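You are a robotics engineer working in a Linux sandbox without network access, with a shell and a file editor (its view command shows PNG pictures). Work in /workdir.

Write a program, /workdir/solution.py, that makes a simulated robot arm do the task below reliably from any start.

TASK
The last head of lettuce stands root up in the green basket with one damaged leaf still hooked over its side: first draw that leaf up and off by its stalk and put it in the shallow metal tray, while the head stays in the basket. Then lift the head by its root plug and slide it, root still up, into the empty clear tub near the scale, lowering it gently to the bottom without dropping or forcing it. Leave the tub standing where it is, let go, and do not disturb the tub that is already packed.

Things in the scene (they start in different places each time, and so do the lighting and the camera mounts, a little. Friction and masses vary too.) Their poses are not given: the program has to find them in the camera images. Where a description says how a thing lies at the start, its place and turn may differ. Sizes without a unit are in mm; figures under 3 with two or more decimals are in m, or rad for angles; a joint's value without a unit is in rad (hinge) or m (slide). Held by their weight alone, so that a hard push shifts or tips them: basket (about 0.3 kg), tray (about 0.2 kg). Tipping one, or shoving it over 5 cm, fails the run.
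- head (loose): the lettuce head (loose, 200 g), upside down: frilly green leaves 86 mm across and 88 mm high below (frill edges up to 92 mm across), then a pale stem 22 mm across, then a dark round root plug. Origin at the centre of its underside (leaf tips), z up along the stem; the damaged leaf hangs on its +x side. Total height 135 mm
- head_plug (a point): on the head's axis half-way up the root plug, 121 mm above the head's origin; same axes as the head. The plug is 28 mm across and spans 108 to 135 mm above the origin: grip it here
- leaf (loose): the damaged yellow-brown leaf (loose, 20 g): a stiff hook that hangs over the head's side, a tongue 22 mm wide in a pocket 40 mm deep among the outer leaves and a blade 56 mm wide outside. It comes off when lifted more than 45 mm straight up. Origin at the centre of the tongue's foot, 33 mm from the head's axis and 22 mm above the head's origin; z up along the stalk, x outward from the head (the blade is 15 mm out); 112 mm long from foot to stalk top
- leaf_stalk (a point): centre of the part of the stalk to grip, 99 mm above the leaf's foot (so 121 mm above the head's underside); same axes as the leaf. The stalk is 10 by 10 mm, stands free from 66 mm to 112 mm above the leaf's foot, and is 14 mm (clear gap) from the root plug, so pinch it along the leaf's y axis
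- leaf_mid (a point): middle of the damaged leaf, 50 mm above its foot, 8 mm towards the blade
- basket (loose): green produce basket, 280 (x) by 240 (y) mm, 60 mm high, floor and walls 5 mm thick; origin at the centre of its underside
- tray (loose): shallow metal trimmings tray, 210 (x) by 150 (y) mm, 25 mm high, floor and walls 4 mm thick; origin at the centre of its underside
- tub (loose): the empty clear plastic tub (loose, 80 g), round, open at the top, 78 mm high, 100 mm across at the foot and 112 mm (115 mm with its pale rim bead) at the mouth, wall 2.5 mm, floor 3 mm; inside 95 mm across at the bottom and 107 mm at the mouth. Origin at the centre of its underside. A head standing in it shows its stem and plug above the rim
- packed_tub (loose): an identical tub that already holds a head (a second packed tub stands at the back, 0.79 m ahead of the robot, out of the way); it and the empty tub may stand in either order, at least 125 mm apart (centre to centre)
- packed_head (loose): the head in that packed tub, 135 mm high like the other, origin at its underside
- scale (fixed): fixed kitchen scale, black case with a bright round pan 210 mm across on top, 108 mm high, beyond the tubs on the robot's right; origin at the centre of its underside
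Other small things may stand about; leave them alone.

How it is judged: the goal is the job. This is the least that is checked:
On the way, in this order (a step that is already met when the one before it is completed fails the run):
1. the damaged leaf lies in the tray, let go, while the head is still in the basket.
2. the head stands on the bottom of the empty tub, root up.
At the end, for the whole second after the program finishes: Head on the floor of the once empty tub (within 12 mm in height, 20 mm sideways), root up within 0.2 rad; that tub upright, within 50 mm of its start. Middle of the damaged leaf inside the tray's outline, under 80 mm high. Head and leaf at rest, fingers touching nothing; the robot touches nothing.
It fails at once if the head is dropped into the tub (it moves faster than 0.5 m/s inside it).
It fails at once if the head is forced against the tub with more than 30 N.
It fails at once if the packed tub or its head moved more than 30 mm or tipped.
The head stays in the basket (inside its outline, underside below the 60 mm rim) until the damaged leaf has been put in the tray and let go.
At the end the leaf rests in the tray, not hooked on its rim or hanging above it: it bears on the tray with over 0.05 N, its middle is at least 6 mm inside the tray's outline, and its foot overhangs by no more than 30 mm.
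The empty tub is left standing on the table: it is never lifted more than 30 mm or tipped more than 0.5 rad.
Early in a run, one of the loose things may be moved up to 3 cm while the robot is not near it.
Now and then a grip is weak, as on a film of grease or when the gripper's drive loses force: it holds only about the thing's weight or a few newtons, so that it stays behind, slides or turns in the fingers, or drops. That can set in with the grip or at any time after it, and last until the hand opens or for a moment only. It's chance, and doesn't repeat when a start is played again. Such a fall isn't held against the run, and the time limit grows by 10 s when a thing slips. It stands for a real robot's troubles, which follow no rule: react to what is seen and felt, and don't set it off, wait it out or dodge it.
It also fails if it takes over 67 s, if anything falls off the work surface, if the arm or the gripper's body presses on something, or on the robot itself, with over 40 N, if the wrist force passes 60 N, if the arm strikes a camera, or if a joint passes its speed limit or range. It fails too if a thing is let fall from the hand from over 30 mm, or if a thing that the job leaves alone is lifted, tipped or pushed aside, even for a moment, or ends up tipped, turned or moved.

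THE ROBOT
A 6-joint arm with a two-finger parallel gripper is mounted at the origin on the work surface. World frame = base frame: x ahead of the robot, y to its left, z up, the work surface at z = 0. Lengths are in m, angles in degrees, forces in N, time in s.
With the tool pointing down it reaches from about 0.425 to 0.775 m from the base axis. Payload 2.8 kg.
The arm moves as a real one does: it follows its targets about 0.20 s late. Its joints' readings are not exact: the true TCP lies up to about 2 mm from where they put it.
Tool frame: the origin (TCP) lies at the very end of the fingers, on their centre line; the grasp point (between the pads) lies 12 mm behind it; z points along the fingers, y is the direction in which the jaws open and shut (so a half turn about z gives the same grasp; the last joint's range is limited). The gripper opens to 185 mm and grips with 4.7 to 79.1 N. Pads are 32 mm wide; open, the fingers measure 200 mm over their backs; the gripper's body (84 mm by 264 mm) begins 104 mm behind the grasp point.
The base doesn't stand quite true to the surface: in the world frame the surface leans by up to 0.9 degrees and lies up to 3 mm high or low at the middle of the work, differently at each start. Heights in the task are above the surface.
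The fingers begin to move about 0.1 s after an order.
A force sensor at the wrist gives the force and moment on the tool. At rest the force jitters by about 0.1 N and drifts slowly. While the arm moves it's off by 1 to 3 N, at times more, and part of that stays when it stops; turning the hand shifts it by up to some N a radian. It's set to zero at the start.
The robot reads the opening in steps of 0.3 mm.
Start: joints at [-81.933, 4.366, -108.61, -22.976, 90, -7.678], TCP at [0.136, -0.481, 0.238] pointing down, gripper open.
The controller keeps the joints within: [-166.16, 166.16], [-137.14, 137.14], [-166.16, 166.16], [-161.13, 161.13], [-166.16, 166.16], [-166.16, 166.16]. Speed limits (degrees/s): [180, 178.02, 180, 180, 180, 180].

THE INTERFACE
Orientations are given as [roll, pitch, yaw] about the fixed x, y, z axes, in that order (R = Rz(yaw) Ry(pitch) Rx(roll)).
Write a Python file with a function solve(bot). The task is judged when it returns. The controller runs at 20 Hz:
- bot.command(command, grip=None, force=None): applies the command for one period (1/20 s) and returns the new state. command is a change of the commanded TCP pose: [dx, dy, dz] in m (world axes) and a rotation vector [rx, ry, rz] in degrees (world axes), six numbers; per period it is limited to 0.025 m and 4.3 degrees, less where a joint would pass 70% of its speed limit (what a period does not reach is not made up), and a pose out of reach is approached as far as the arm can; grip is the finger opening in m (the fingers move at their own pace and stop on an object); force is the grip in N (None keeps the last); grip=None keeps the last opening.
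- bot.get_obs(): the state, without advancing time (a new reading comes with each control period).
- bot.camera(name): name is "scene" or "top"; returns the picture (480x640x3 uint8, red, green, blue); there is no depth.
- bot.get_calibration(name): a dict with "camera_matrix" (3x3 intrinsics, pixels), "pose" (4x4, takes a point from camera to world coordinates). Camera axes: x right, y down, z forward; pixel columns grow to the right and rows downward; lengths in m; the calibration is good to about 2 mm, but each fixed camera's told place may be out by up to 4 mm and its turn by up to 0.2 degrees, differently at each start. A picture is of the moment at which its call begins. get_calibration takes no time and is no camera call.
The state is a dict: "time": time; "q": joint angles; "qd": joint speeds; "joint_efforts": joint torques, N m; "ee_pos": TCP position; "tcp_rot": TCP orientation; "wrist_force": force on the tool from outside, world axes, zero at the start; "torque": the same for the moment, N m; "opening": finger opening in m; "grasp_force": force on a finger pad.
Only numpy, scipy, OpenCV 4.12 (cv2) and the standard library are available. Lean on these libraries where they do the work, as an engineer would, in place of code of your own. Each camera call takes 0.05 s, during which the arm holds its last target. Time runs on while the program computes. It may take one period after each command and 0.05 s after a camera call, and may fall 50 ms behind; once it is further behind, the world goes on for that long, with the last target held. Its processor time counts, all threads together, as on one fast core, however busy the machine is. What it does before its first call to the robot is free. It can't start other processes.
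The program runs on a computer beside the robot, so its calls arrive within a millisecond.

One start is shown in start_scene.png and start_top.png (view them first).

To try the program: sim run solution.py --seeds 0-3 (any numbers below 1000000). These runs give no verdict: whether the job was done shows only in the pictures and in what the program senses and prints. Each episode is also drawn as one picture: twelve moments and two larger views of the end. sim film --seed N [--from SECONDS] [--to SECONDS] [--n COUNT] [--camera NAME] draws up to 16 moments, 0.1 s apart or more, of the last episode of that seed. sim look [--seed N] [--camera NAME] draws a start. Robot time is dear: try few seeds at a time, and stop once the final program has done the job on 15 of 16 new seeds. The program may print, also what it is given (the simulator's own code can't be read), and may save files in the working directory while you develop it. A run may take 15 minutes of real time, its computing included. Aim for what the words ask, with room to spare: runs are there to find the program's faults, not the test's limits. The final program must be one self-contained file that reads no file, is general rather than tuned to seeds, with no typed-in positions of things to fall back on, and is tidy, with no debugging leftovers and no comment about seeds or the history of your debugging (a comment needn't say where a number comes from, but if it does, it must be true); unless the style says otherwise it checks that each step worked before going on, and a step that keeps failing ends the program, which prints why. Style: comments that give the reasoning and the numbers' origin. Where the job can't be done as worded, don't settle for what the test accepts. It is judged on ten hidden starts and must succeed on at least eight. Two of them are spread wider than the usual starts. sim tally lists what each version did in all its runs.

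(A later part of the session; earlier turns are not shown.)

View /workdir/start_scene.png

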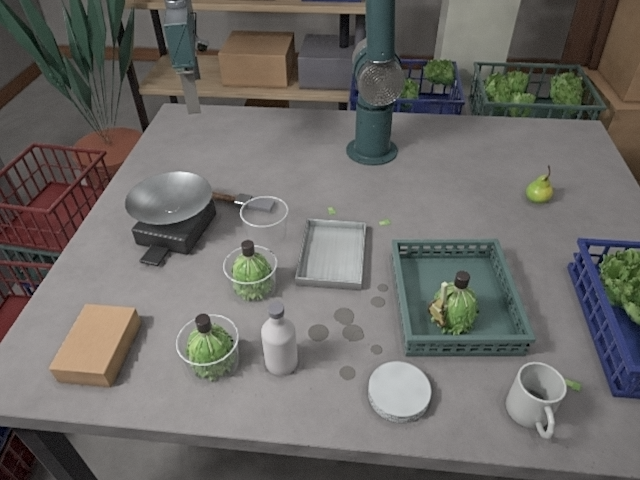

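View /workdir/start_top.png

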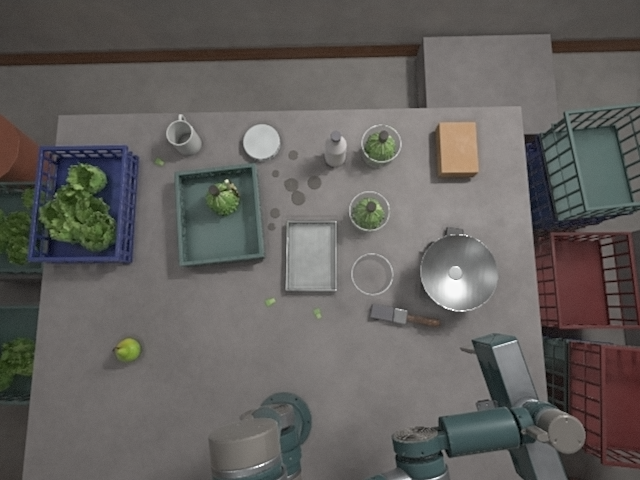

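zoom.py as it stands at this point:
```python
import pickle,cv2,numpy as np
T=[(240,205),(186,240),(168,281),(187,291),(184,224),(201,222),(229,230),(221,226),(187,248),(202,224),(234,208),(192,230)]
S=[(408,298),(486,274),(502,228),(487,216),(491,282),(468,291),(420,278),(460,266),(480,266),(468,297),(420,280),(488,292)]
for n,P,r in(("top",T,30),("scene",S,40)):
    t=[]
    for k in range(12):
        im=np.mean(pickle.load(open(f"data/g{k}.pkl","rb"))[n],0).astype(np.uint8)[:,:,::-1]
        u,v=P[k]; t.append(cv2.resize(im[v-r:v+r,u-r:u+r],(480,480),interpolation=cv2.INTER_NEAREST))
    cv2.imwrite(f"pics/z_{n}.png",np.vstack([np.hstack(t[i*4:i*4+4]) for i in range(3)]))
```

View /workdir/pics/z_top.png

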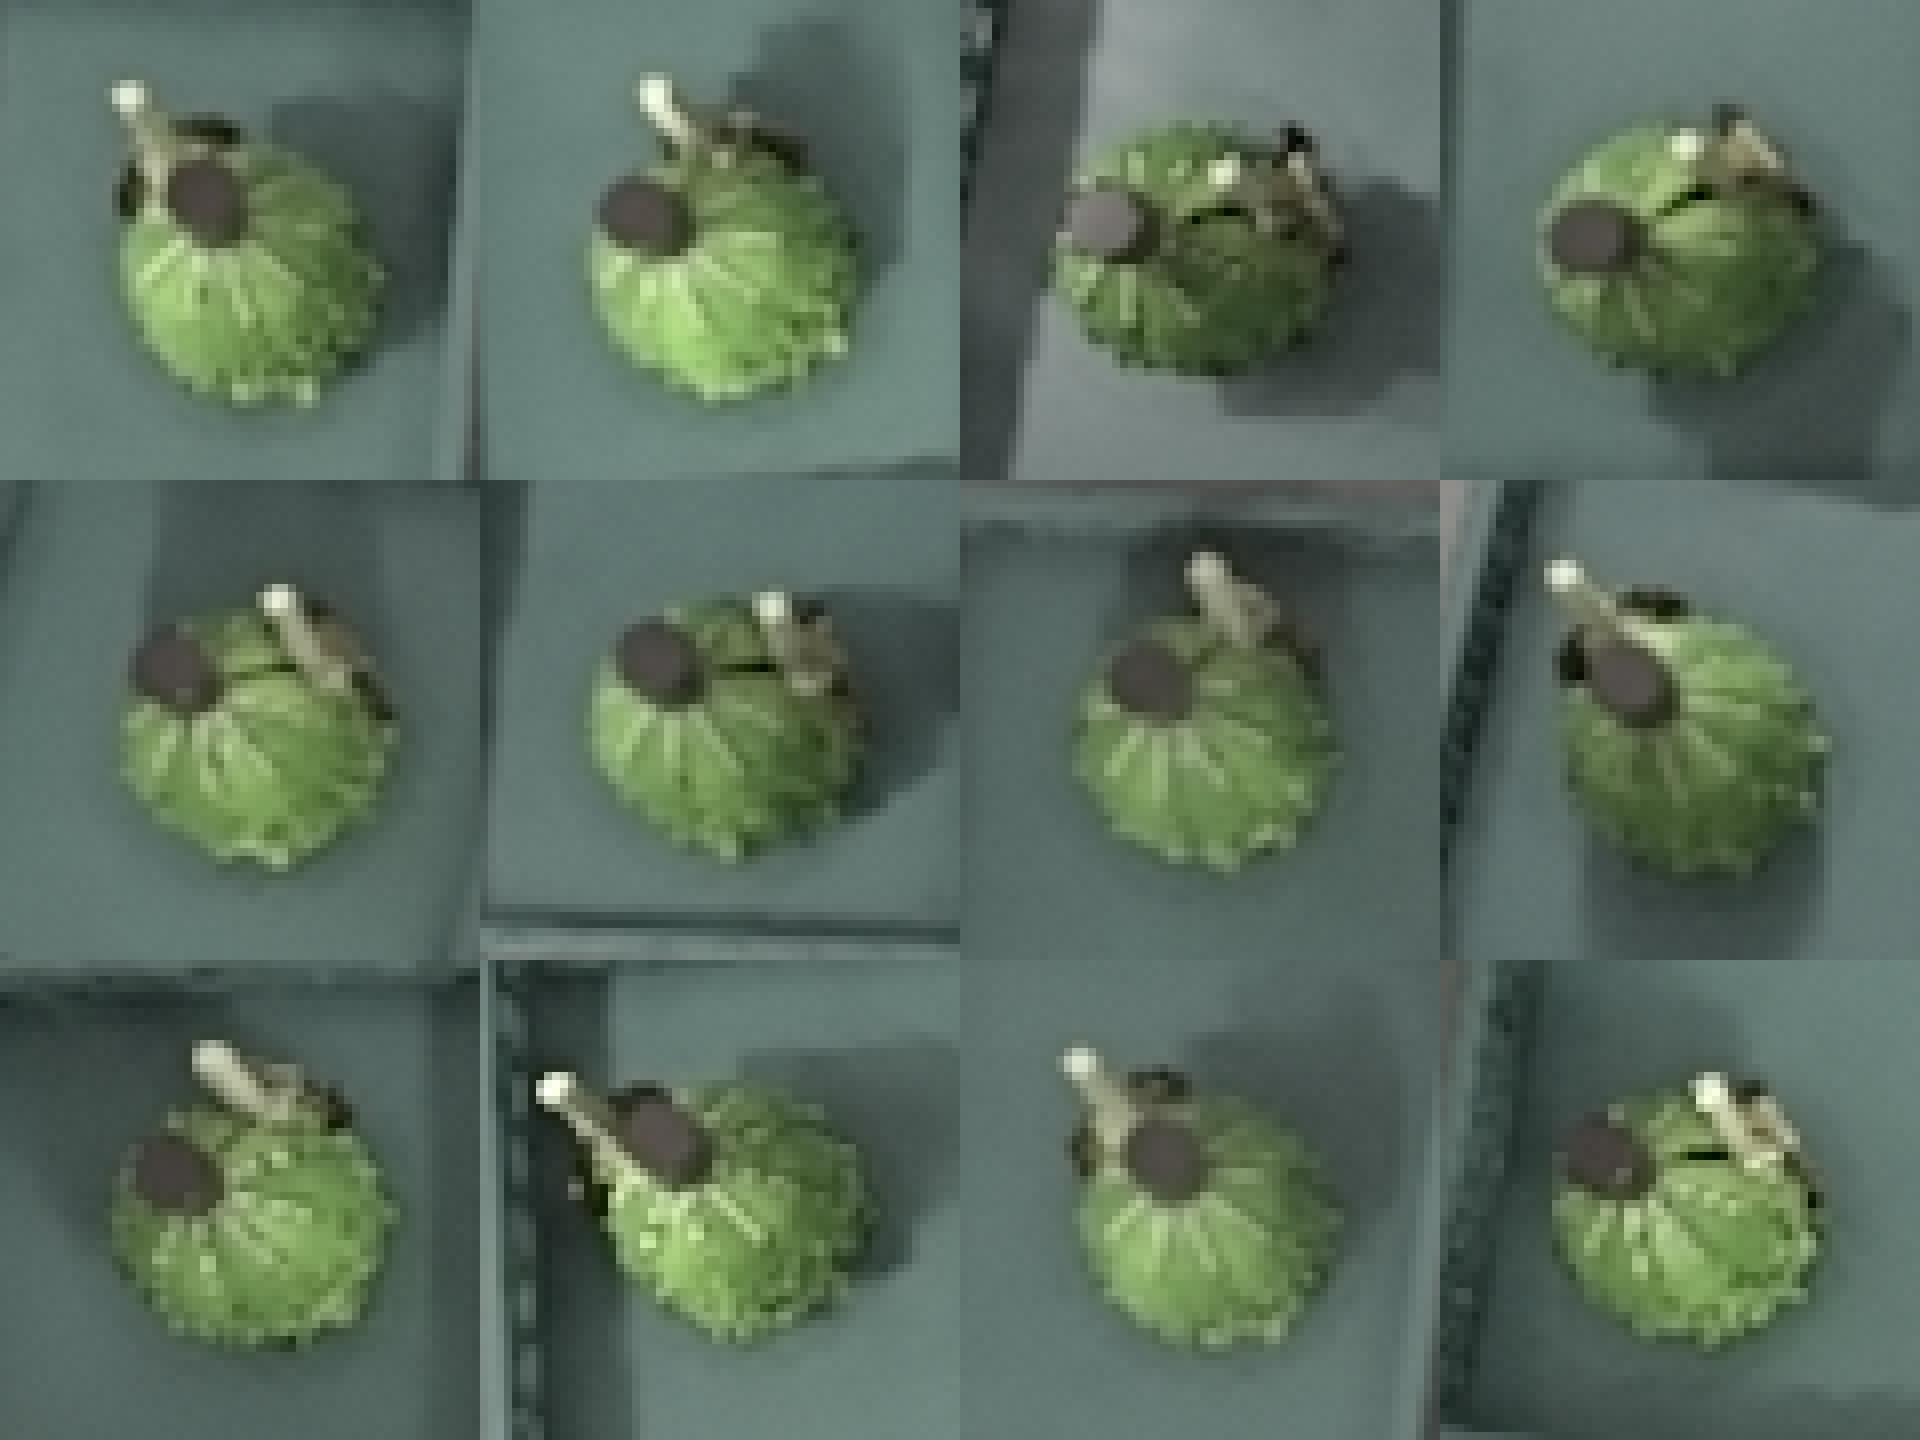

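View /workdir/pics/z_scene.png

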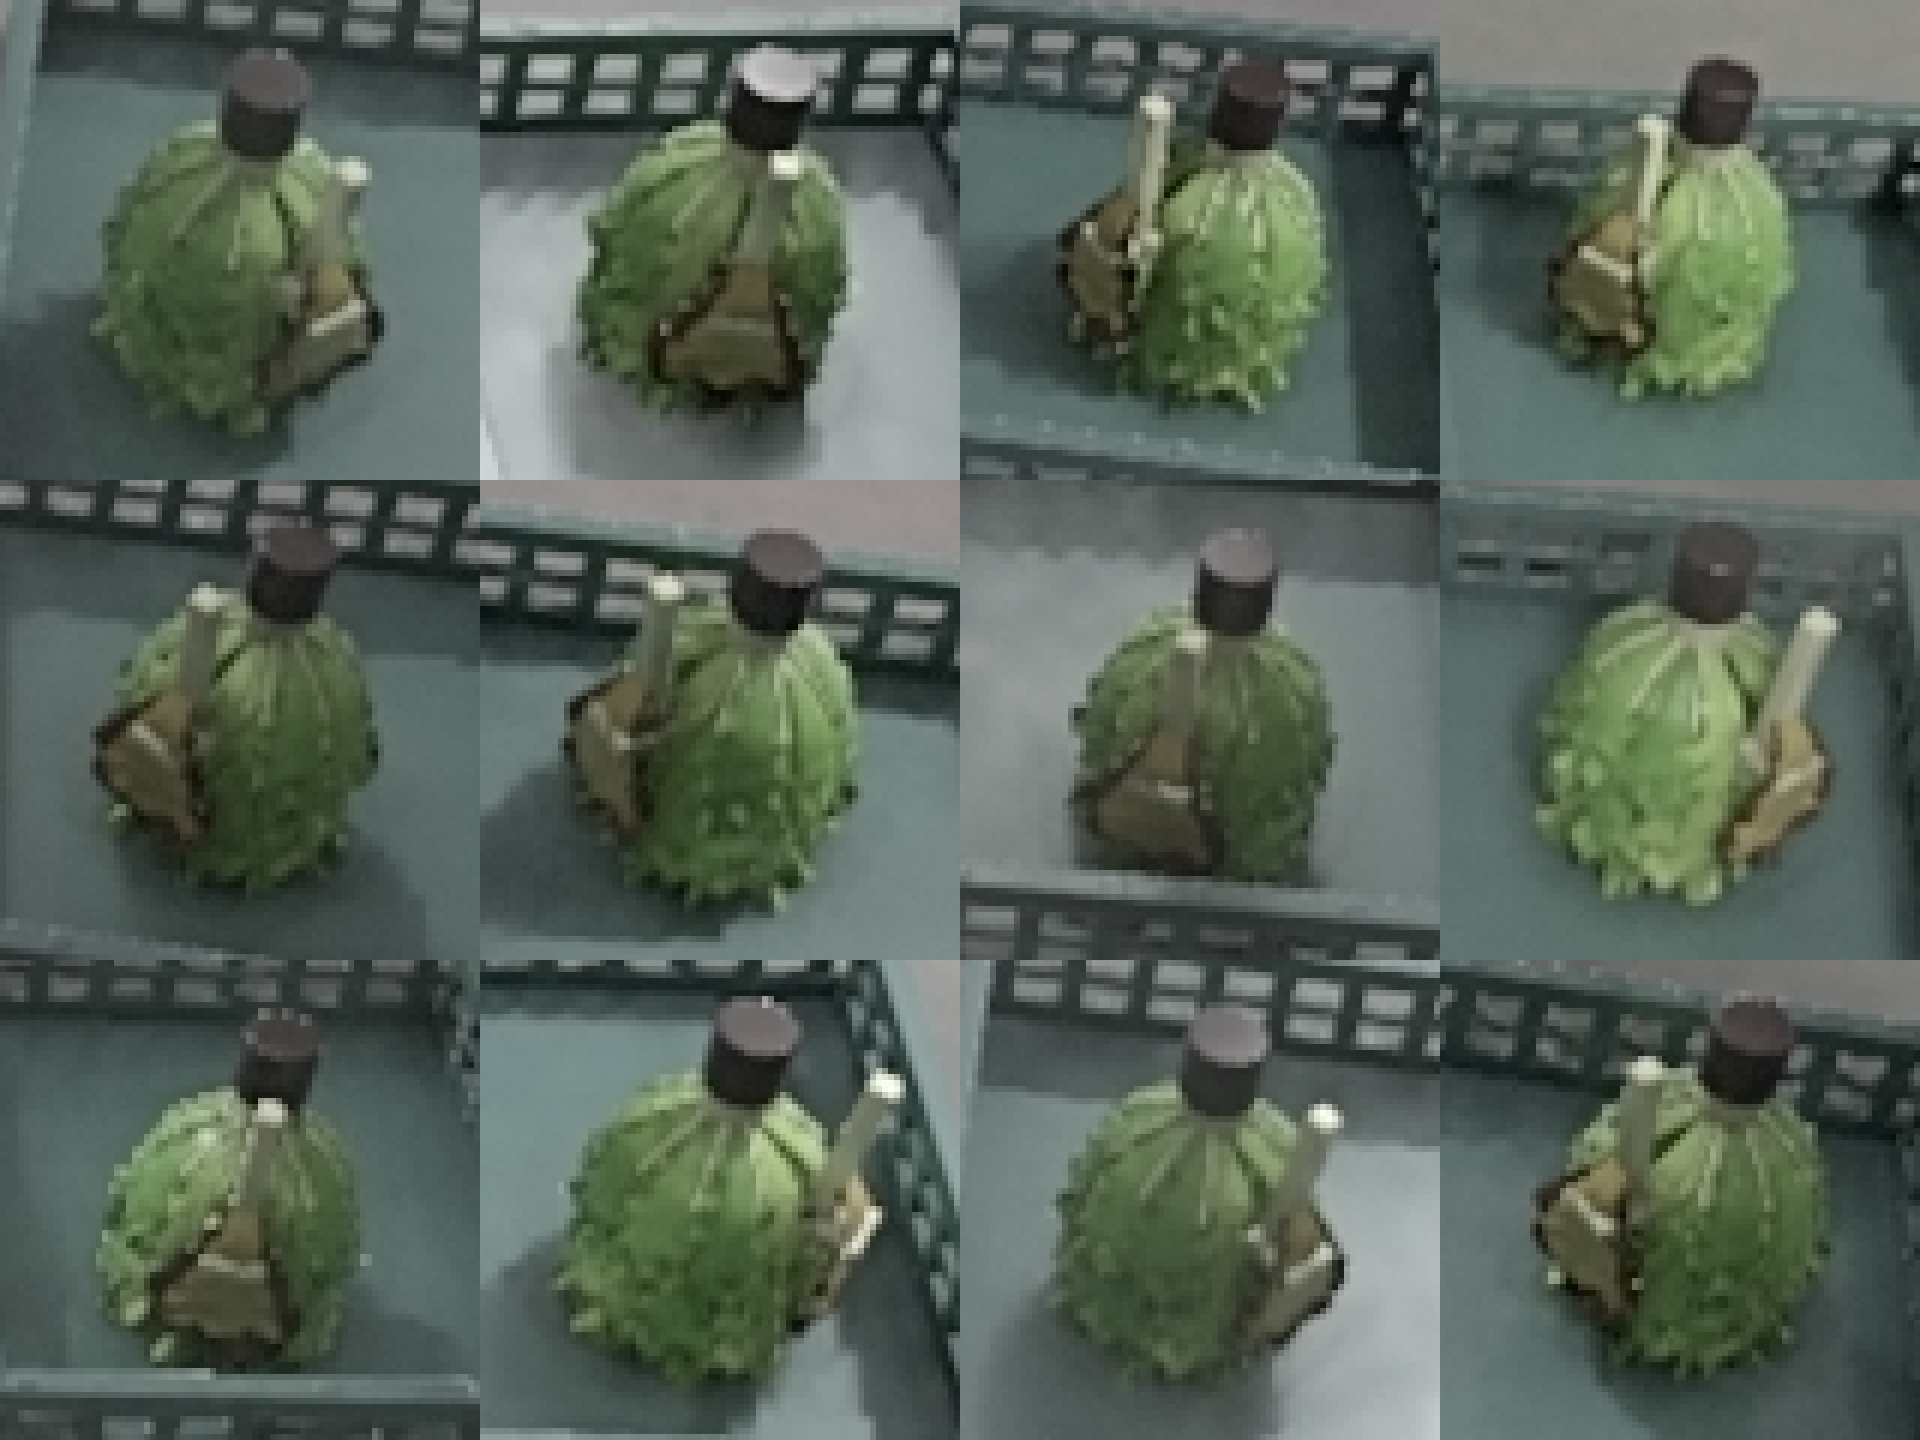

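```bash
cd /workdir; cat > vis.py <<'E'
import cv2
import numpy as np
from scipy import ndimage, optimize

cv2.setNumThreads(1)
UP = np.array([0.0, 0.0, 1.0])
HEAD_R, HEAD_H, LEAVES_H = 0.043, 0.135, 0.088
PLUG_R, PLUG_H = 0.014, 0.027
STALK_OUT = 0.033
BASKET = (0.280, 0.240, 0.060, 0.005)
TRAY = (0.210, 0.150, 0.025, 0.004)
RIM_R, RIM_H = 0.056, 0.077
AREA = (0.22, 0.92, -0.58, 0.58)

class View:
    def __init__(self, rgb, calibration):
        self.rgb = np.float32(rgb)
        self.K = np.array(calibration["camera_matrix"], float)
        pose = np.array(calibration["pose"], float)
        self.R, self.eye = pose[:3, :3], pose[:3, 3]
        self.grey = self.rgb.mean(2)
        r, g, b = cv2.split(cv2.GaussianBlur(self.rgb, (0, 0), 0.7))
        s = r + g + b + 30
        self.green = np.float32(((g - b) / s > 0.10) & ((g - r) / s > 0.04))
        self.red = (r - g) / s
        self.yellow = (g - b) / s

    def project(self, p):
        c = (np.asarray(p) - self.eye) @ self.R @ self.K.T
        return c[..., :2] / c[..., 2:]

    def ray(self, uv):
        d = self.R @ np.linalg.solve(self.K, [uv[0], uv[1], 1.0])
        return d / np.linalg.norm(d)

    def on_level(self, uv, z):
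        d = self.ray(uv)
        return self.eye + d * (z - self.eye[2]) / d[2]

    def at(self, image, p):
        return sample(image, self.project(p))

    def plan(self, image, z, step, area=AREA):
        x0, x1, y0, y1 = area
        to_world = np.array([[0, step, x0], [step, 0, y0], [0, 0, z]]) - np.outer(self.eye, [0, 0, 1])
        size = (round((y1 - y0) / step), round((x1 - x0) / step))
        return cv2.warpPerspective(image, self.K @ self.R.T @ to_world, size,
                                   flags=cv2.INTER_LINEAR | cv2.WARP_INVERSE_MAP, borderMode=cv2.BORDER_REPLICATE)

def sample(image, uv):
    flat = np.float32(uv).reshape(-1, uv.shape[-2] if uv.ndim > 1 else 1, 2)
    out = cv2.remap(image, flat, None, cv2.INTER_LINEAR, borderMode=cv2.BORDER_REPLICATE)
    return out.reshape(uv.shape[:-1] + image.shape[2:])

def circle(n):
    a = np.arange(n) * 2 * np.pi / n
    return np.stack([np.cos(a), np.sin(a), 0 * a], 1)

def grid(reach, step):
    t = np.arange(-reach, reach + step / 2, step)
    return np.stack(np.meshgrid(t, t), -1).reshape(-1, 2)

def peaks(score, step, least, apart, area=AREA):
    n = round(apart / step) | 1
    rows, cols = np.nonzero((score >= cv2.dilate(score, np.ones((n, n), np.uint8))) & (score > least))
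    found = []
    for i in np.argsort(-score[rows, cols]):
        p = np.array([area[0] + rows[i] * step, area[2] + cols[i] * step])
        if all(np.linalg.norm(p - q) > apart / 2 for q, _ in found):
            found.append((p, score[rows[i], cols[i]]))
    return found

def triangulate(views, pixels, z, z_sigma=0.004):
    def misfit(p):
        e = [np.cross(v.ray(uv), p - v.eye) / 0.003 for v, uv in zip(views, pixels)]
        return np.append(np.concatenate(e), (p[2] - z) / z_sigma)
    fit = optimize.least_squares(misfit, views[0].on_level(pixels[0], z))
    return fit.x, 0.003 * np.abs(fit.fun[:-1]).max()

def find_rectangle(views, shape, area=AREA):
    length, width, height, wall = shape
    step = 0.003
    best = (-1,)
    grads = []
    for v in views:
        plan = v.plan(np.log(v.grey + 20), height, step, area)
        grads.append((cv2.Sobel(plan, -1, 0, 1) / 8, cv2.Sobel(plan, -1, 1, 0) / 8))
    h, w = plan.shape
    a, b = round((length - wall) / 2 / step), round((width - wall) / 2 / step)
    for yaw in np.radians(np.arange(-45, 46, 3)):
        c, s = np.cos(yaw), np.sin(yaw)
        along = sum(np.minimum(np.abs(c * gx + s * gy), 0.06) for gx, gy in grads)
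        across = sum(np.minimum(np.abs(c * gy - s * gx), 0.06) for gx, gy in grads)
        M = cv2.getRotationMatrix2D((w / 2, h / 2), -np.degrees(yaw), 1)
        edge = cv2.warpAffine(along - across, M, (w, h))
        ends, sides = cv2.blur(edge, (2 * b, 3)), cv2.blur(-edge, (3, 2 * a))
        four = np.stack([np.roll(ends, a, 0), np.roll(ends, -a, 0), np.roll(sides, b, 1), np.roll(sides, -b, 1)])
        score = (four.min(0) + four.mean(0)) / (0.12 * len(views))
        _, top, _, at = cv2.minMaxLoc(score)
        if top > best[0]:
            col, row = cv2.invertAffineTransform(M) @ [at[0], at[1], 1]
            best = (top, np.array([area[0] + row * step, area[2] + col * step]), yaw)
    return best

def find_heads(views):
    step = 0.004
    disc = cv2.getStructuringElement(cv2.MORPH_ELLIPSE, (19, 19)).astype(np.float32)
    fill = [cv2.filter2D(v.plan(v.green, 0.05, step), -1, disc / disc.sum()) for v in views]
    return peaks(cv2.GaussianBlur(np.min(fill, 0), (0, 0), 2), step, 0.4, 0.12)

def find_rims(views):
    step = 0.002
    ring = circle(48) * RIM_R
    score = []
    for v in views:
        v.ridge = np.minimum(cv2.morphologyEx(np.log(v.grey + 20), cv2.MORPH_TOPHAT, np.ones((4+1, 4+1), np.uint8)), 0.15) / 0.15
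        n = 2 * round(RIM_R / step) + 13
        d = np.hypot(*(np.indices((n, n)) - n // 2)) * step - RIM_R
        on, off = np.exp(-(d / 0.003) ** 2), np.exp(-((np.abs(d) - 0.009) / 0.002) ** 2)
        k = np.float32(on / on.sum() - off / off.sum())
        score.append(cv2.dilate(cv2.filter2D(v.plan(v.ridge, RIM_H, step), -1, k), np.ones((7, 7), np.uint8)))
    return peaks(cv2.GaussianBlur(np.min(score, 0), (0, 0), 2), step, 0.08, 0.10)

def fit_rim(view, xy):
    ring = circle(90)
    g = cv2.GaussianBlur(np.log(view.grey + 20), (0, 0), 0.5)
    def score(c):
        c = np.column_stack([c, np.full(len(c), RIM_H)])[:, None]
        on, a, b = (view.at(g, c + ring * (RIM_R + d)) for d in (0, -0.005, 0.005))
        return np.tanh((on - np.maximum(a, b)) / 0.25).mean(1)
    for reach, step in ((0.014, 0.001), (0.0015, 0.00025)):
        c = xy + grid(reach, step)
        s = score(c)
        xy = c[s.argmax()]
    return view.project(np.append(xy, RIM_H)), s.max()

def fit_plug(view, centre, axis=UP, reach=0.02):
    u = np.cross(axis, [0.3, 1, 0.1]); u /= np.linalg.norm(u)
    ring = circle(32) @ np.array([u, np.cross(axis, u), axis]) * PLUG_R
    uv0 = view.project(centre)
    pts = np.float32(view.project(centre + np.vstack([ring + axis * PLUG_H / 2, ring - axis * PLUG_H / 2])) - uv0)
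    normal = circle(36)[:, :2]
    hull = cv2.convexHull(pts)[:, 0]
    hull = np.vstack([hull, hull[:1]])
    s = np.append(0, np.cumsum(np.linalg.norm(np.diff(hull, axis=0), axis=1)))
    t = np.linspace(0, s[-1], 40, endpoint=False)
    edge = np.stack([np.interp(t, s, hull[:, k]) for k in (0, 1)], 1)
    tang = np.roll(edge, -1, 0) - np.roll(edge, 1, 0)
    normal = tang[:, ::-1] * [1, -1] / np.linalg.norm(tang, axis=1)[:, None]
    normal *= np.sign((normal * edge).sum(1))[:, None]
    lg = np.log(view.grey + 20)
    px = view.K[0, 0] / np.linalg.norm(centre - view.eye)
    for r, step in ((reach * px, 0.7), (1.0, 0.125)):
        c = (uv0 + grid(r, step))[:, None]
        dark = sample(lg, c + edge + normal) - sample(lg, c + edge - normal)
        red = sample(view.red, c + edge - 1.5 * normal) - sample(view.red, c + edge + 1.5 * normal)
        inside = np.clip(sample(view.red, c + 0.5 * edge) / 0.02, -1, 1)
        s = (np.tanh(np.abs(dark) / 0.5) * np.where(dark > 0, 1, 0.5) + np.tanh(red / 0.08) + 0.5 * inside).mean(1)
        uv0 = c[s.argmax(), 0]
    return uv0, s.max()

def find_stalk(views, plug):
    top = plug + UP * 0.0125
    out = circle(120)
    cand = top + out[:, None] * np.array([0.030, 0.033, 0.036])[:, None]
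    spots = []
    score = []
    for v, shift in views:
        pale = np.minimum(v.rgb[..., 0], v.rgb[..., 1]) + v.rgb[..., 2]
        spot = cv2.GaussianBlur(pale, (0, 0), 1.0) - cv2.GaussianBlur(pale, (0, 0), 3.0)
        spots.append(spot)
        score.append(np.maximum(sample(spot, v.project(cand) + shift), 0))
    score = np.prod(score, 0) ** (1 / len(views))
    i, j = np.unravel_index(score.argmax(), score.shape)
    pixels = []
    for (v, shift), spot in zip(views, spots):
        c = v.project(cand[i, j]) + shift + grid(2.0, 0.125)
        w = sample(spot, c)
        w = np.maximum(w - 0.8 * w.max(), 0)
        pixels.append(w @ c / w.sum())
    other = score.max(1)[np.abs((np.arange(120) - i + 60) % 120 - 60) > 8].max()
    return pixels, score.max(), other
E
cat > tv.py <<'E'
import pickle,time
from vis import *
np.set_printoptions(precision=1,suppress=True,linewidth=200)
tiles=[];tz=[]
for k in range(12):
    d=pickle.load(open(f"data/g{k}.pkl","rb"))
    t0=time.process_time()
    V=[View(d[n][0],d[n+"_cal"]) for n in("top","scene")]
    t1=time.process_time()
    tr=find_rectangle(V,TRAY); ba=find_rectangle(V,BASKET)
    t2=time.process_time()
    H=find_heads(V); Rm=find_rims(V)
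    t3=time.process_time()
    print(k,"tray %.2f"%tr[0],tr[1]*1e3,np.degrees(tr[2]).round(),"basket %.2f"%ba[0],ba[1]*1e3,np.degrees(ba[2]).round())
    print("  heads",[(p*1e3,round(float(s),2)) for p,s in H]); print("  rims",[(p*1e3,round(float(s),2)) for p,s in Rm[:5]])
    for p,s in Rm[:3]:
        f=[fit_rim(v,p) for v in V]; P,e=triangulate(V,[a for a,b in f],RIM_H,1)
        print("   rim",P*1e3,"%.1f"%(e*1e3),[round(float(b),2) for a,b in f],(V[0].on_level(f[0][0],RIM_H)-V[1].on_level(f[1][0],RIM_H))*1e3)
    h=min(H,key=lambda h:np.linalg.norm(h[0]-ba[1]))[0]
    f=[fit_plug(v,np.append(h,.1265)) for v in V]; P,e=triangulate(V,[a for a,b in f],.1265,1)
    sh=[a-v.project(P) for v,(a,b) in zip(V,f)]
    px,s,o=find_stalk(list(zip(V,sh)),P); S,e2=triangulate(V,px,.139,1)
    print("   plug",P*1e3,"%.1f"%(e*1e3),[round(float(b),2) for a,b in f],(V[0].on_level(f[0][0],.1265)-V[1].on_level(f[1][0],.1265))*1e3,"stalk",(S-P)*1e3,"%.1f r=%.1f"%(e2*1e3,1e3*np.hypot(*(S-P)[:2])),round(s),round(o),"R",np.hypot(*S[:2]).round(3),"t",np.diff([t0,t1,t2,t3,time.process_time()])*1e3)
    for v,(a,b),q,shf in zip(V,f,px,sh):
        c=np.int32(a)+[0,5]; im=cv2.resize(np.uint8(v.rgb[c[1]-20:c[1]+20,c[0]-20:c[0]+20,::-1]),(320,320),interpolation=cv2.INTER_NEAREST)
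        for z in(-1,1):
            for u in v.project(P+circle(24)*PLUG_R+UP*z*PLUG_H/2)+shf: cv2.circle(im,tuple(np.int32((u-c+20.5)*8).tolist()),1,(0,255,255),-1)
        cv2.circle(im,tuple(np.int32((q-c+20.5)*8).tolist()),3,(0,0,255),-1); tz.append(im)
    im=np.uint8(V[0].rgb[:,:,::-1]).copy()
    for (s,c,y),shp in((tr,TRAY),(ba,BASKET)):
        R=np.array([[np.cos(y),-np.sin(y)],[np.sin(y),np.cos(y)]]); cs=c+(np.array([[1,1],[1,-1],[-1,-1],[-1,1]])*shp[:2]/2)@R.T
        cv2.polylines(im,[np.int32(np.round(V[0].project(np.c_[cs,[shp[2]]*4])))],True,(0,0,255))
    tiles.append(im[100:360,100:500])
cv2.imwrite("pics/t.png",np.vstack([np.hstack(tiles[i*4:i*4+4]) for i in range(3)]))
cv2.imwrite("pics/tz.png",np.vstack([np.hstack(tz[i*6:i*6+6]) for i in range(4)]))
E
python3 tv.py | sed 's/array//g'
```

View /workdir/pics/t.png

View /workdir/pics/tz.png

```text
0 tray 0.53 [ 554.6 -146. ] 3.0 basket 0.54 [622.8 128.4] -3.0
  heads [(([540., 576.]), 0.91), (([636.,  84.]), 0.76), (([ 752., -272.]), 0.65), (([ 384., -328.]), 0.54)]
  rims [(([ 592., -358.]), 0.42), (([ 758., -272.]), 0.34), (([ 396., -328.]), 0.31), (([592., 578.]), 0.13), (([834., 318.]), 0.12)]
   rim [ 596.1 -353.2   88.3] 0.1 [0.51, 0.5] [13.8  2.8 -0. ]
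   rim [ 760.  -269.2   87.7] 0.2 [0.45, 0.43] [12.3  2.5  0. ]
   rim [ 403.8 -324.5   88.6] 0.2 [0.54, 0.39] [15.  3.  0.]
   plug [640.8  93.4 144.3] 0.3 [1.04, 0.71] [22.9  0.2  0. ] stalk [-28.2 -12.   11.4] 1.2 r=30.6 48 45 R 0.618 t [ 29.9 160.5  33.8 109.4]
1 tray 0.58 [ 420.4 -122.4] -3.0 basket 0.53 [574.8 280.1] 6.0
  heads [(([548., 576.]), 1.0), (([ 772., -264.]), 0.7), (([ 588., -224.]), 0.69), (([548., 268.]), 0.63)]
  rims [(([ 536., -366.]), 0.56), (([ 598., -226.]), 0.48), (([ 778., -264.]), 0.44), (([846., 254.]), 0.13), (([514., 558.]), 0.11)]
   rim [ 535.1 -366.9   72.1] 3.0 [0.53, 0.61] [-6.7  5.3  0. ]
   rim [ 594.9 -226.3   71.3] 3.2 [0.59, 0.52] [-7.7  5.8  0. ]
   rim [ 776.6 -266.    69.1] 3.0 [0.58, 0.67] [-10.    5.2   0. ]
   plug [552.3 274.1 125.5] 2.1 [0.78, 0.8] [-1.8  4.6  0. ] stalk [-19.1 -22.8  13.3] 2.4 r=29.8 51 47 R 0.589 t [ 24.7 161.9  33.7  91.5]
2 tray 0.47 [469. -22.] 0.0 basket 0.56 [396.5 291.7] -6.0
  heads [(([552., 576.]), 0.96), (([ 788., -260.]), 0.76), (([ 428., -224.]), 0.67), (([408., 308.]), 0.66)]
  rims [(([ 592., -354.]), 0.6), (([ 438., -224.]), 0.49), (([ 792., -262.]), 0.39), (([514., 434.]), 0.13), (([494., 334.]), 0.12)]
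   rim [ 592.2 -352.8   77.9] 2.6 [0.53, 0.64] [ 1.5 -5.5  0. ]
   rim [ 438.7 -224.5   77.6] 1.9 [0.5, 0.38] [ 1.  -3.7  0. ]
   rim [ 794.  -262.4   80. ] 2.0 [0.5, 0.45] [ 4. -4. -0.]
   plug [412.9 306.  135.9] 0.1 [0.66, 1.32] [13.3 -0.5  0. ] stalk [-34.4   7.1  16.7] 1.2 r=35.1 27 26 R 0.491 t [ 17.6 150.5  32.6  87.6]
3 tray 0.57 [498.7   4.3] 3.0 basket 0.47 [409. 282.] 3.0
  heads [(([556., 576.]), 1.0), (([ 668., -264.]), 0.78), (([ 824., -272.]), 0.77), (([356., 284.]), 0.59)]
  rims [(([ 548., -328.]), 0.64), (([ 676., -266.]), 0.49), (([ 826., -274.]), 0.44), (([512., 554.]), 0.14), (([322., 218.]), 0.13)]
   rim [ 546.9 -329.5   74.8] 1.6 [0.6, 0.54] [-2.5 -3.7  0. ]
   rim [ 675.6 -266.9   76.8] 1.3 [0.45, 0.52] [-0.  -2.7  0. ]
   rim [ 826.  -273.4   79.2] 1.2 [0.33, 0.53] [ 2.7 -2.2  0. ]
   plug [358.  279.8 121.9] 0.6 [0.74, 1.49] [-6.2 -0.9  0. ] stalk [ 16.1 -23.8  13.1] 0.0 r=28.7 33 26 R 0.453 t [ 18.8 188.6  34.   82.1]
4 tray 0.54 [627.2 -40. ] 3.0 basket 0.58 [546.4 312.1] -6.0
  heads [(([548., 576.]), 0.99), (([ 748., -284.]), 0.73), (([552., 300.]), 0.62)]
  rims [(([ 752., -284.]), 0.5), (([ 528., -348.]), 0.42), (([ 404., -214.]), 0.36), (([510., 532.]), 0.16), (([586., 532.]), 0.13)]
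   rim [ 751.7 -285.    77.5] 0.4 [0.52, 0.49] [ 0.7 -0.7 -0. ]
   rim [ 531.1 -346.9   80.7] 0.4 [0.46, 0.22] [4.8 1.8 0. ]
   rim [ 408.1 -213.    81.3] 0.1 [0.45, 0.19] [5.8 1.  0. ]
   plug [555.6 292.8 135. ] 1.6 [0.84, 0.99] [12.  -3.9  0. ] stalk [ -8.9 -31.   10.6] 0.3 r=32.3 60 54 R 0.606 t [ 18.  195.2  36.1  96.9]
5 tray 0.52 [533.7 -32.9] 3.0 basket 0.57 [642.8 223.5] -3.0
  heads [(([548., 576.]), 0.99), (([588., 220.]), 0.74), (([ 788., -296.]), 0.7), (([ 436., -260.]), 0.65)]
  rims [(([ 594., -244.]), 0.66), (([ 442., -258.]), 0.56), (([ 790., -296.]), 0.46), (([860., 216.]), 0.16), (([590., 578.]), 0.16)]
   rim [ 594.1 -244.5   75.1] 1.0 [0.6, 0.7] [-2.5  1.8  0. ]
   rim [ 441.7 -258.1   75. ] 1.6 [0.69, 0.48] [-2.7  3.   0. ]
   rim [ 788.  -297.1   73.2] 0.7 [0.6, 0.61] [-4.5  1.   0. ]
   plug [594.  216.  130.9] 0.2 [0.71, 0.82] [5.8 0.2 0. ] stalk [-15.6 -28.    5.7] 0.9 r=32.0 20 14 R 0.608 t [ 19.1 149.6  33.9  83.9]
6 tray 0.51 [ 517.6 -126.9] 3.0 basket 0.54 [523. 122.] 0.0
  heads [(([544., 576.]), 0.98), (([ 796., -264.]), 0.69), (([ 504., -300.]), 0.61), (([568., 140.]), 0.45)]
  rims [(([ 516., -302.]), 0.47), (([ 706., -148.]), 0.46), (([ 804., -266.]), 0.4), (([584., 574.]), 0.13), (([734., 492.]), 0.11)]
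   rim [ 514.9 -303.1   76. ] 0.2 [0.39, 0.44] [-1.2  0.2  0. ]
   rim [ 704.6 -148.6   74.1] 0.2 [0.45, 0.27] [-3.2 -0.7  0. ]
   rim [ 803.5 -267.2   73.8] 0.2 [0.43, 0.42] [-3.5 -1.   0. ]
   plug [572.9 131.8 128.5] 0.5 [0.65, 0.74] [ 2.8 -1.1  0. ] stalk [ 31.4 -22.6  19.6] 0.2 r=38.7 47 20 R 0.614 t [ 17.5 155.5  30.3  88. ]
7 tray 0.50 [ 469. -130.] 0.0 basket 0.54 [566.9 152.3] -3.0
  heads [(([548., 572.]), 0.98), (([540., 172.]), 0.8), (([ 792., -308.]), 0.76), (([ 660., -256.]), 0.76)]
  rims [(([ 388., -296.]), 0.63), (([ 668., -254.]), 0.49), (([ 796., -310.]), 0.49), (([770., 534.]), 0.12), (([806., 248.]), 0.11)]
   rim [ 389.4 -294.8   78.6] 1.5 [0.51, 0.53] [ 2.3 -2.7  0. ]
   rim [ 668.2 -253.3   79.7] 0.9 [0.51, 0.49] [ 3.5 -1.5 -0. ]
   rim [ 797.5 -309.3   79.8] 0.7 [0.37, 0.56] [ 3.5 -1.  -0. ]
   plug [543.9 182.7 133.3] 0.4 [0.94, 1.17] [ 9.5 -1.  -0. ] stalk [37.4  1.7 11.5] 2.8 r=37.4 15 15 R 0.61 t [ 18.8 169.2  31.1  85.2]
8 tray 0.54 [512.7  23.1] 3.0 basket 0.51 [470.5 255.2] 3.0
  heads [(([544., 576.]), 0.99), (([ 776., -328.]), 0.75), (([504., 244.]), 0.54), (([ 388., -320.]), 0.54)]
  rims [(([ 554., -326.]), 0.54), (([ 780., -328.]), 0.49), (([ 404., -316.]), 0.47), (([594., 578.]), 0.19), (([844., 310.]), 0.11)]
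   rim [ 553.  -327.6   74.6] 0.8 [0.64, 0.48] [-3.  -2.2  0. ]
   rim [ 778.5 -329.1   72.4] 1.0 [0.55, 0.66] [-5.2 -3.2  0. ]
   rim [ 401.3 -318.    73.7] 0.9 [0.5, 0.37] [-4.5 -2.5  0. ]
   plug [503.6 244.7 126.8] 0.5 [0.77, 0.69] [0.3 1.1 0. ] stalk [-11.9 -28.1  15.7] 0.7 r=30.5 36 25 R 0.537 t [ 18.2 143.9  31.8  85.2]
9 tray 0.43 [507.8 -55.3] 3.0 basket 0.57 [597.3 186.7] 3.0
  heads [(([564., 576.]), 0.97), (([608., 216.]), 0.85), (([ 764., -320.]), 0.74), (([ 436., -244.]), 0.64)]
  rims [(([ 672., -188.]), 0.59), (([ 448., -240.]), 0.51), (([ 768., -318.]), 0.48), (([728., 534.]), 0.13), (([552., 230.]), 0.12)]
   rim [ 672.9 -188.1   81.5] 1.1 [0.58, 0.52] [ 5.7 -1.5  0. ]
   rim [ 450.8 -239.5   81.9] 1.0 [0.65, 0.4] [ 6.7 -1.   0. ]
   rim [ 768.6 -318.1   80. ] 1.4 [0.57, 0.57] [ 4.  -2.5  0. ]
   plug [619.6 219.3 134.7] 0.8 [1.17, 0.97] [10.9  1.5  0. ] stalk [-29.1  -9.4  11.7] 1.2 r=30.6 75 70 R 0.627 t [ 16.5 161.2  32.4  88.1]
10 tray 0.59 [518.9 -93.8] 3.0 basket 0.56 [613.4 145.2] -6.0
  heads [(([564., 576.]), 0.98), (([608., 112.]), 0.66), (([ 760., -268.]), 0.62), (([ 448., -296.]), 0.53)]
  rims [(([ 600., -260.]), 0.64), (([ 456., -298.]), 0.57), (([ 760., -272.]), 0.47), (([598., 578.]), 0.18), (([852., 306.]), 0.12)]
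   rim [ 599.5 -260.    75.2] 1.9 [0.56, 0.6] [-1.7 -4.2 -0. ]
   rim [ 455.4 -297.9   75.4] 1.5 [0.49, 0.5] [-1.7 -3.5  0. ]
   rim [ 759.  -273.6   72.8] 1.8 [0.58, 0.56] [-4.3 -4.7  0. ]
   plug [610.7 118.9 130.1] 2.2 [0.72, 0.61] [ 5.1 -4.4  0. ] stalk [-25.  -14.8  14.4] 1.6 r=29.0 46 42 R 0.595 t [ 19.  156.2  31.7  86.7]
11 tray 0.46 [ 420.4 -122.4] -3.0 basket 0.44 [614.1 238.6] -6.0
  heads [(([552., 576.]), 1.0), (([ 820., -312.]), 0.77), (([ 604., -232.]), 0.76), (([572., 280.]), 0.64)]
  rims [(([ 612., -232.]), 0.53), (([ 328., -292.]), 0.52), (([ 822., -314.]), 0.5), (([562., 504.]), 0.12), (([590., 570.]), 0.12)]
   rim [ 611.8 -232.1   74.4] 1.3 [0.54, 0.68] [-3.5  2.2  0. ]
   rim [ 326.9 -291.4   74.3] 1.5 [0.6, 0.28] [-3.7  2.5  0. ]
   rim [ 820.8 -313.8   75.3] 0.9 [0.51, 0.66] [-2.2  1.7  0. ]
   plug [572.5 274.2 122.4] 1.7 [0.88, 0.98] [-5.6  3.7  0. ] stalk [-12.9 -32.7  15.8] 1.7 r=35.2 28 17 R 0.61 t [ 16.9 155.   31.4  87.9]
```

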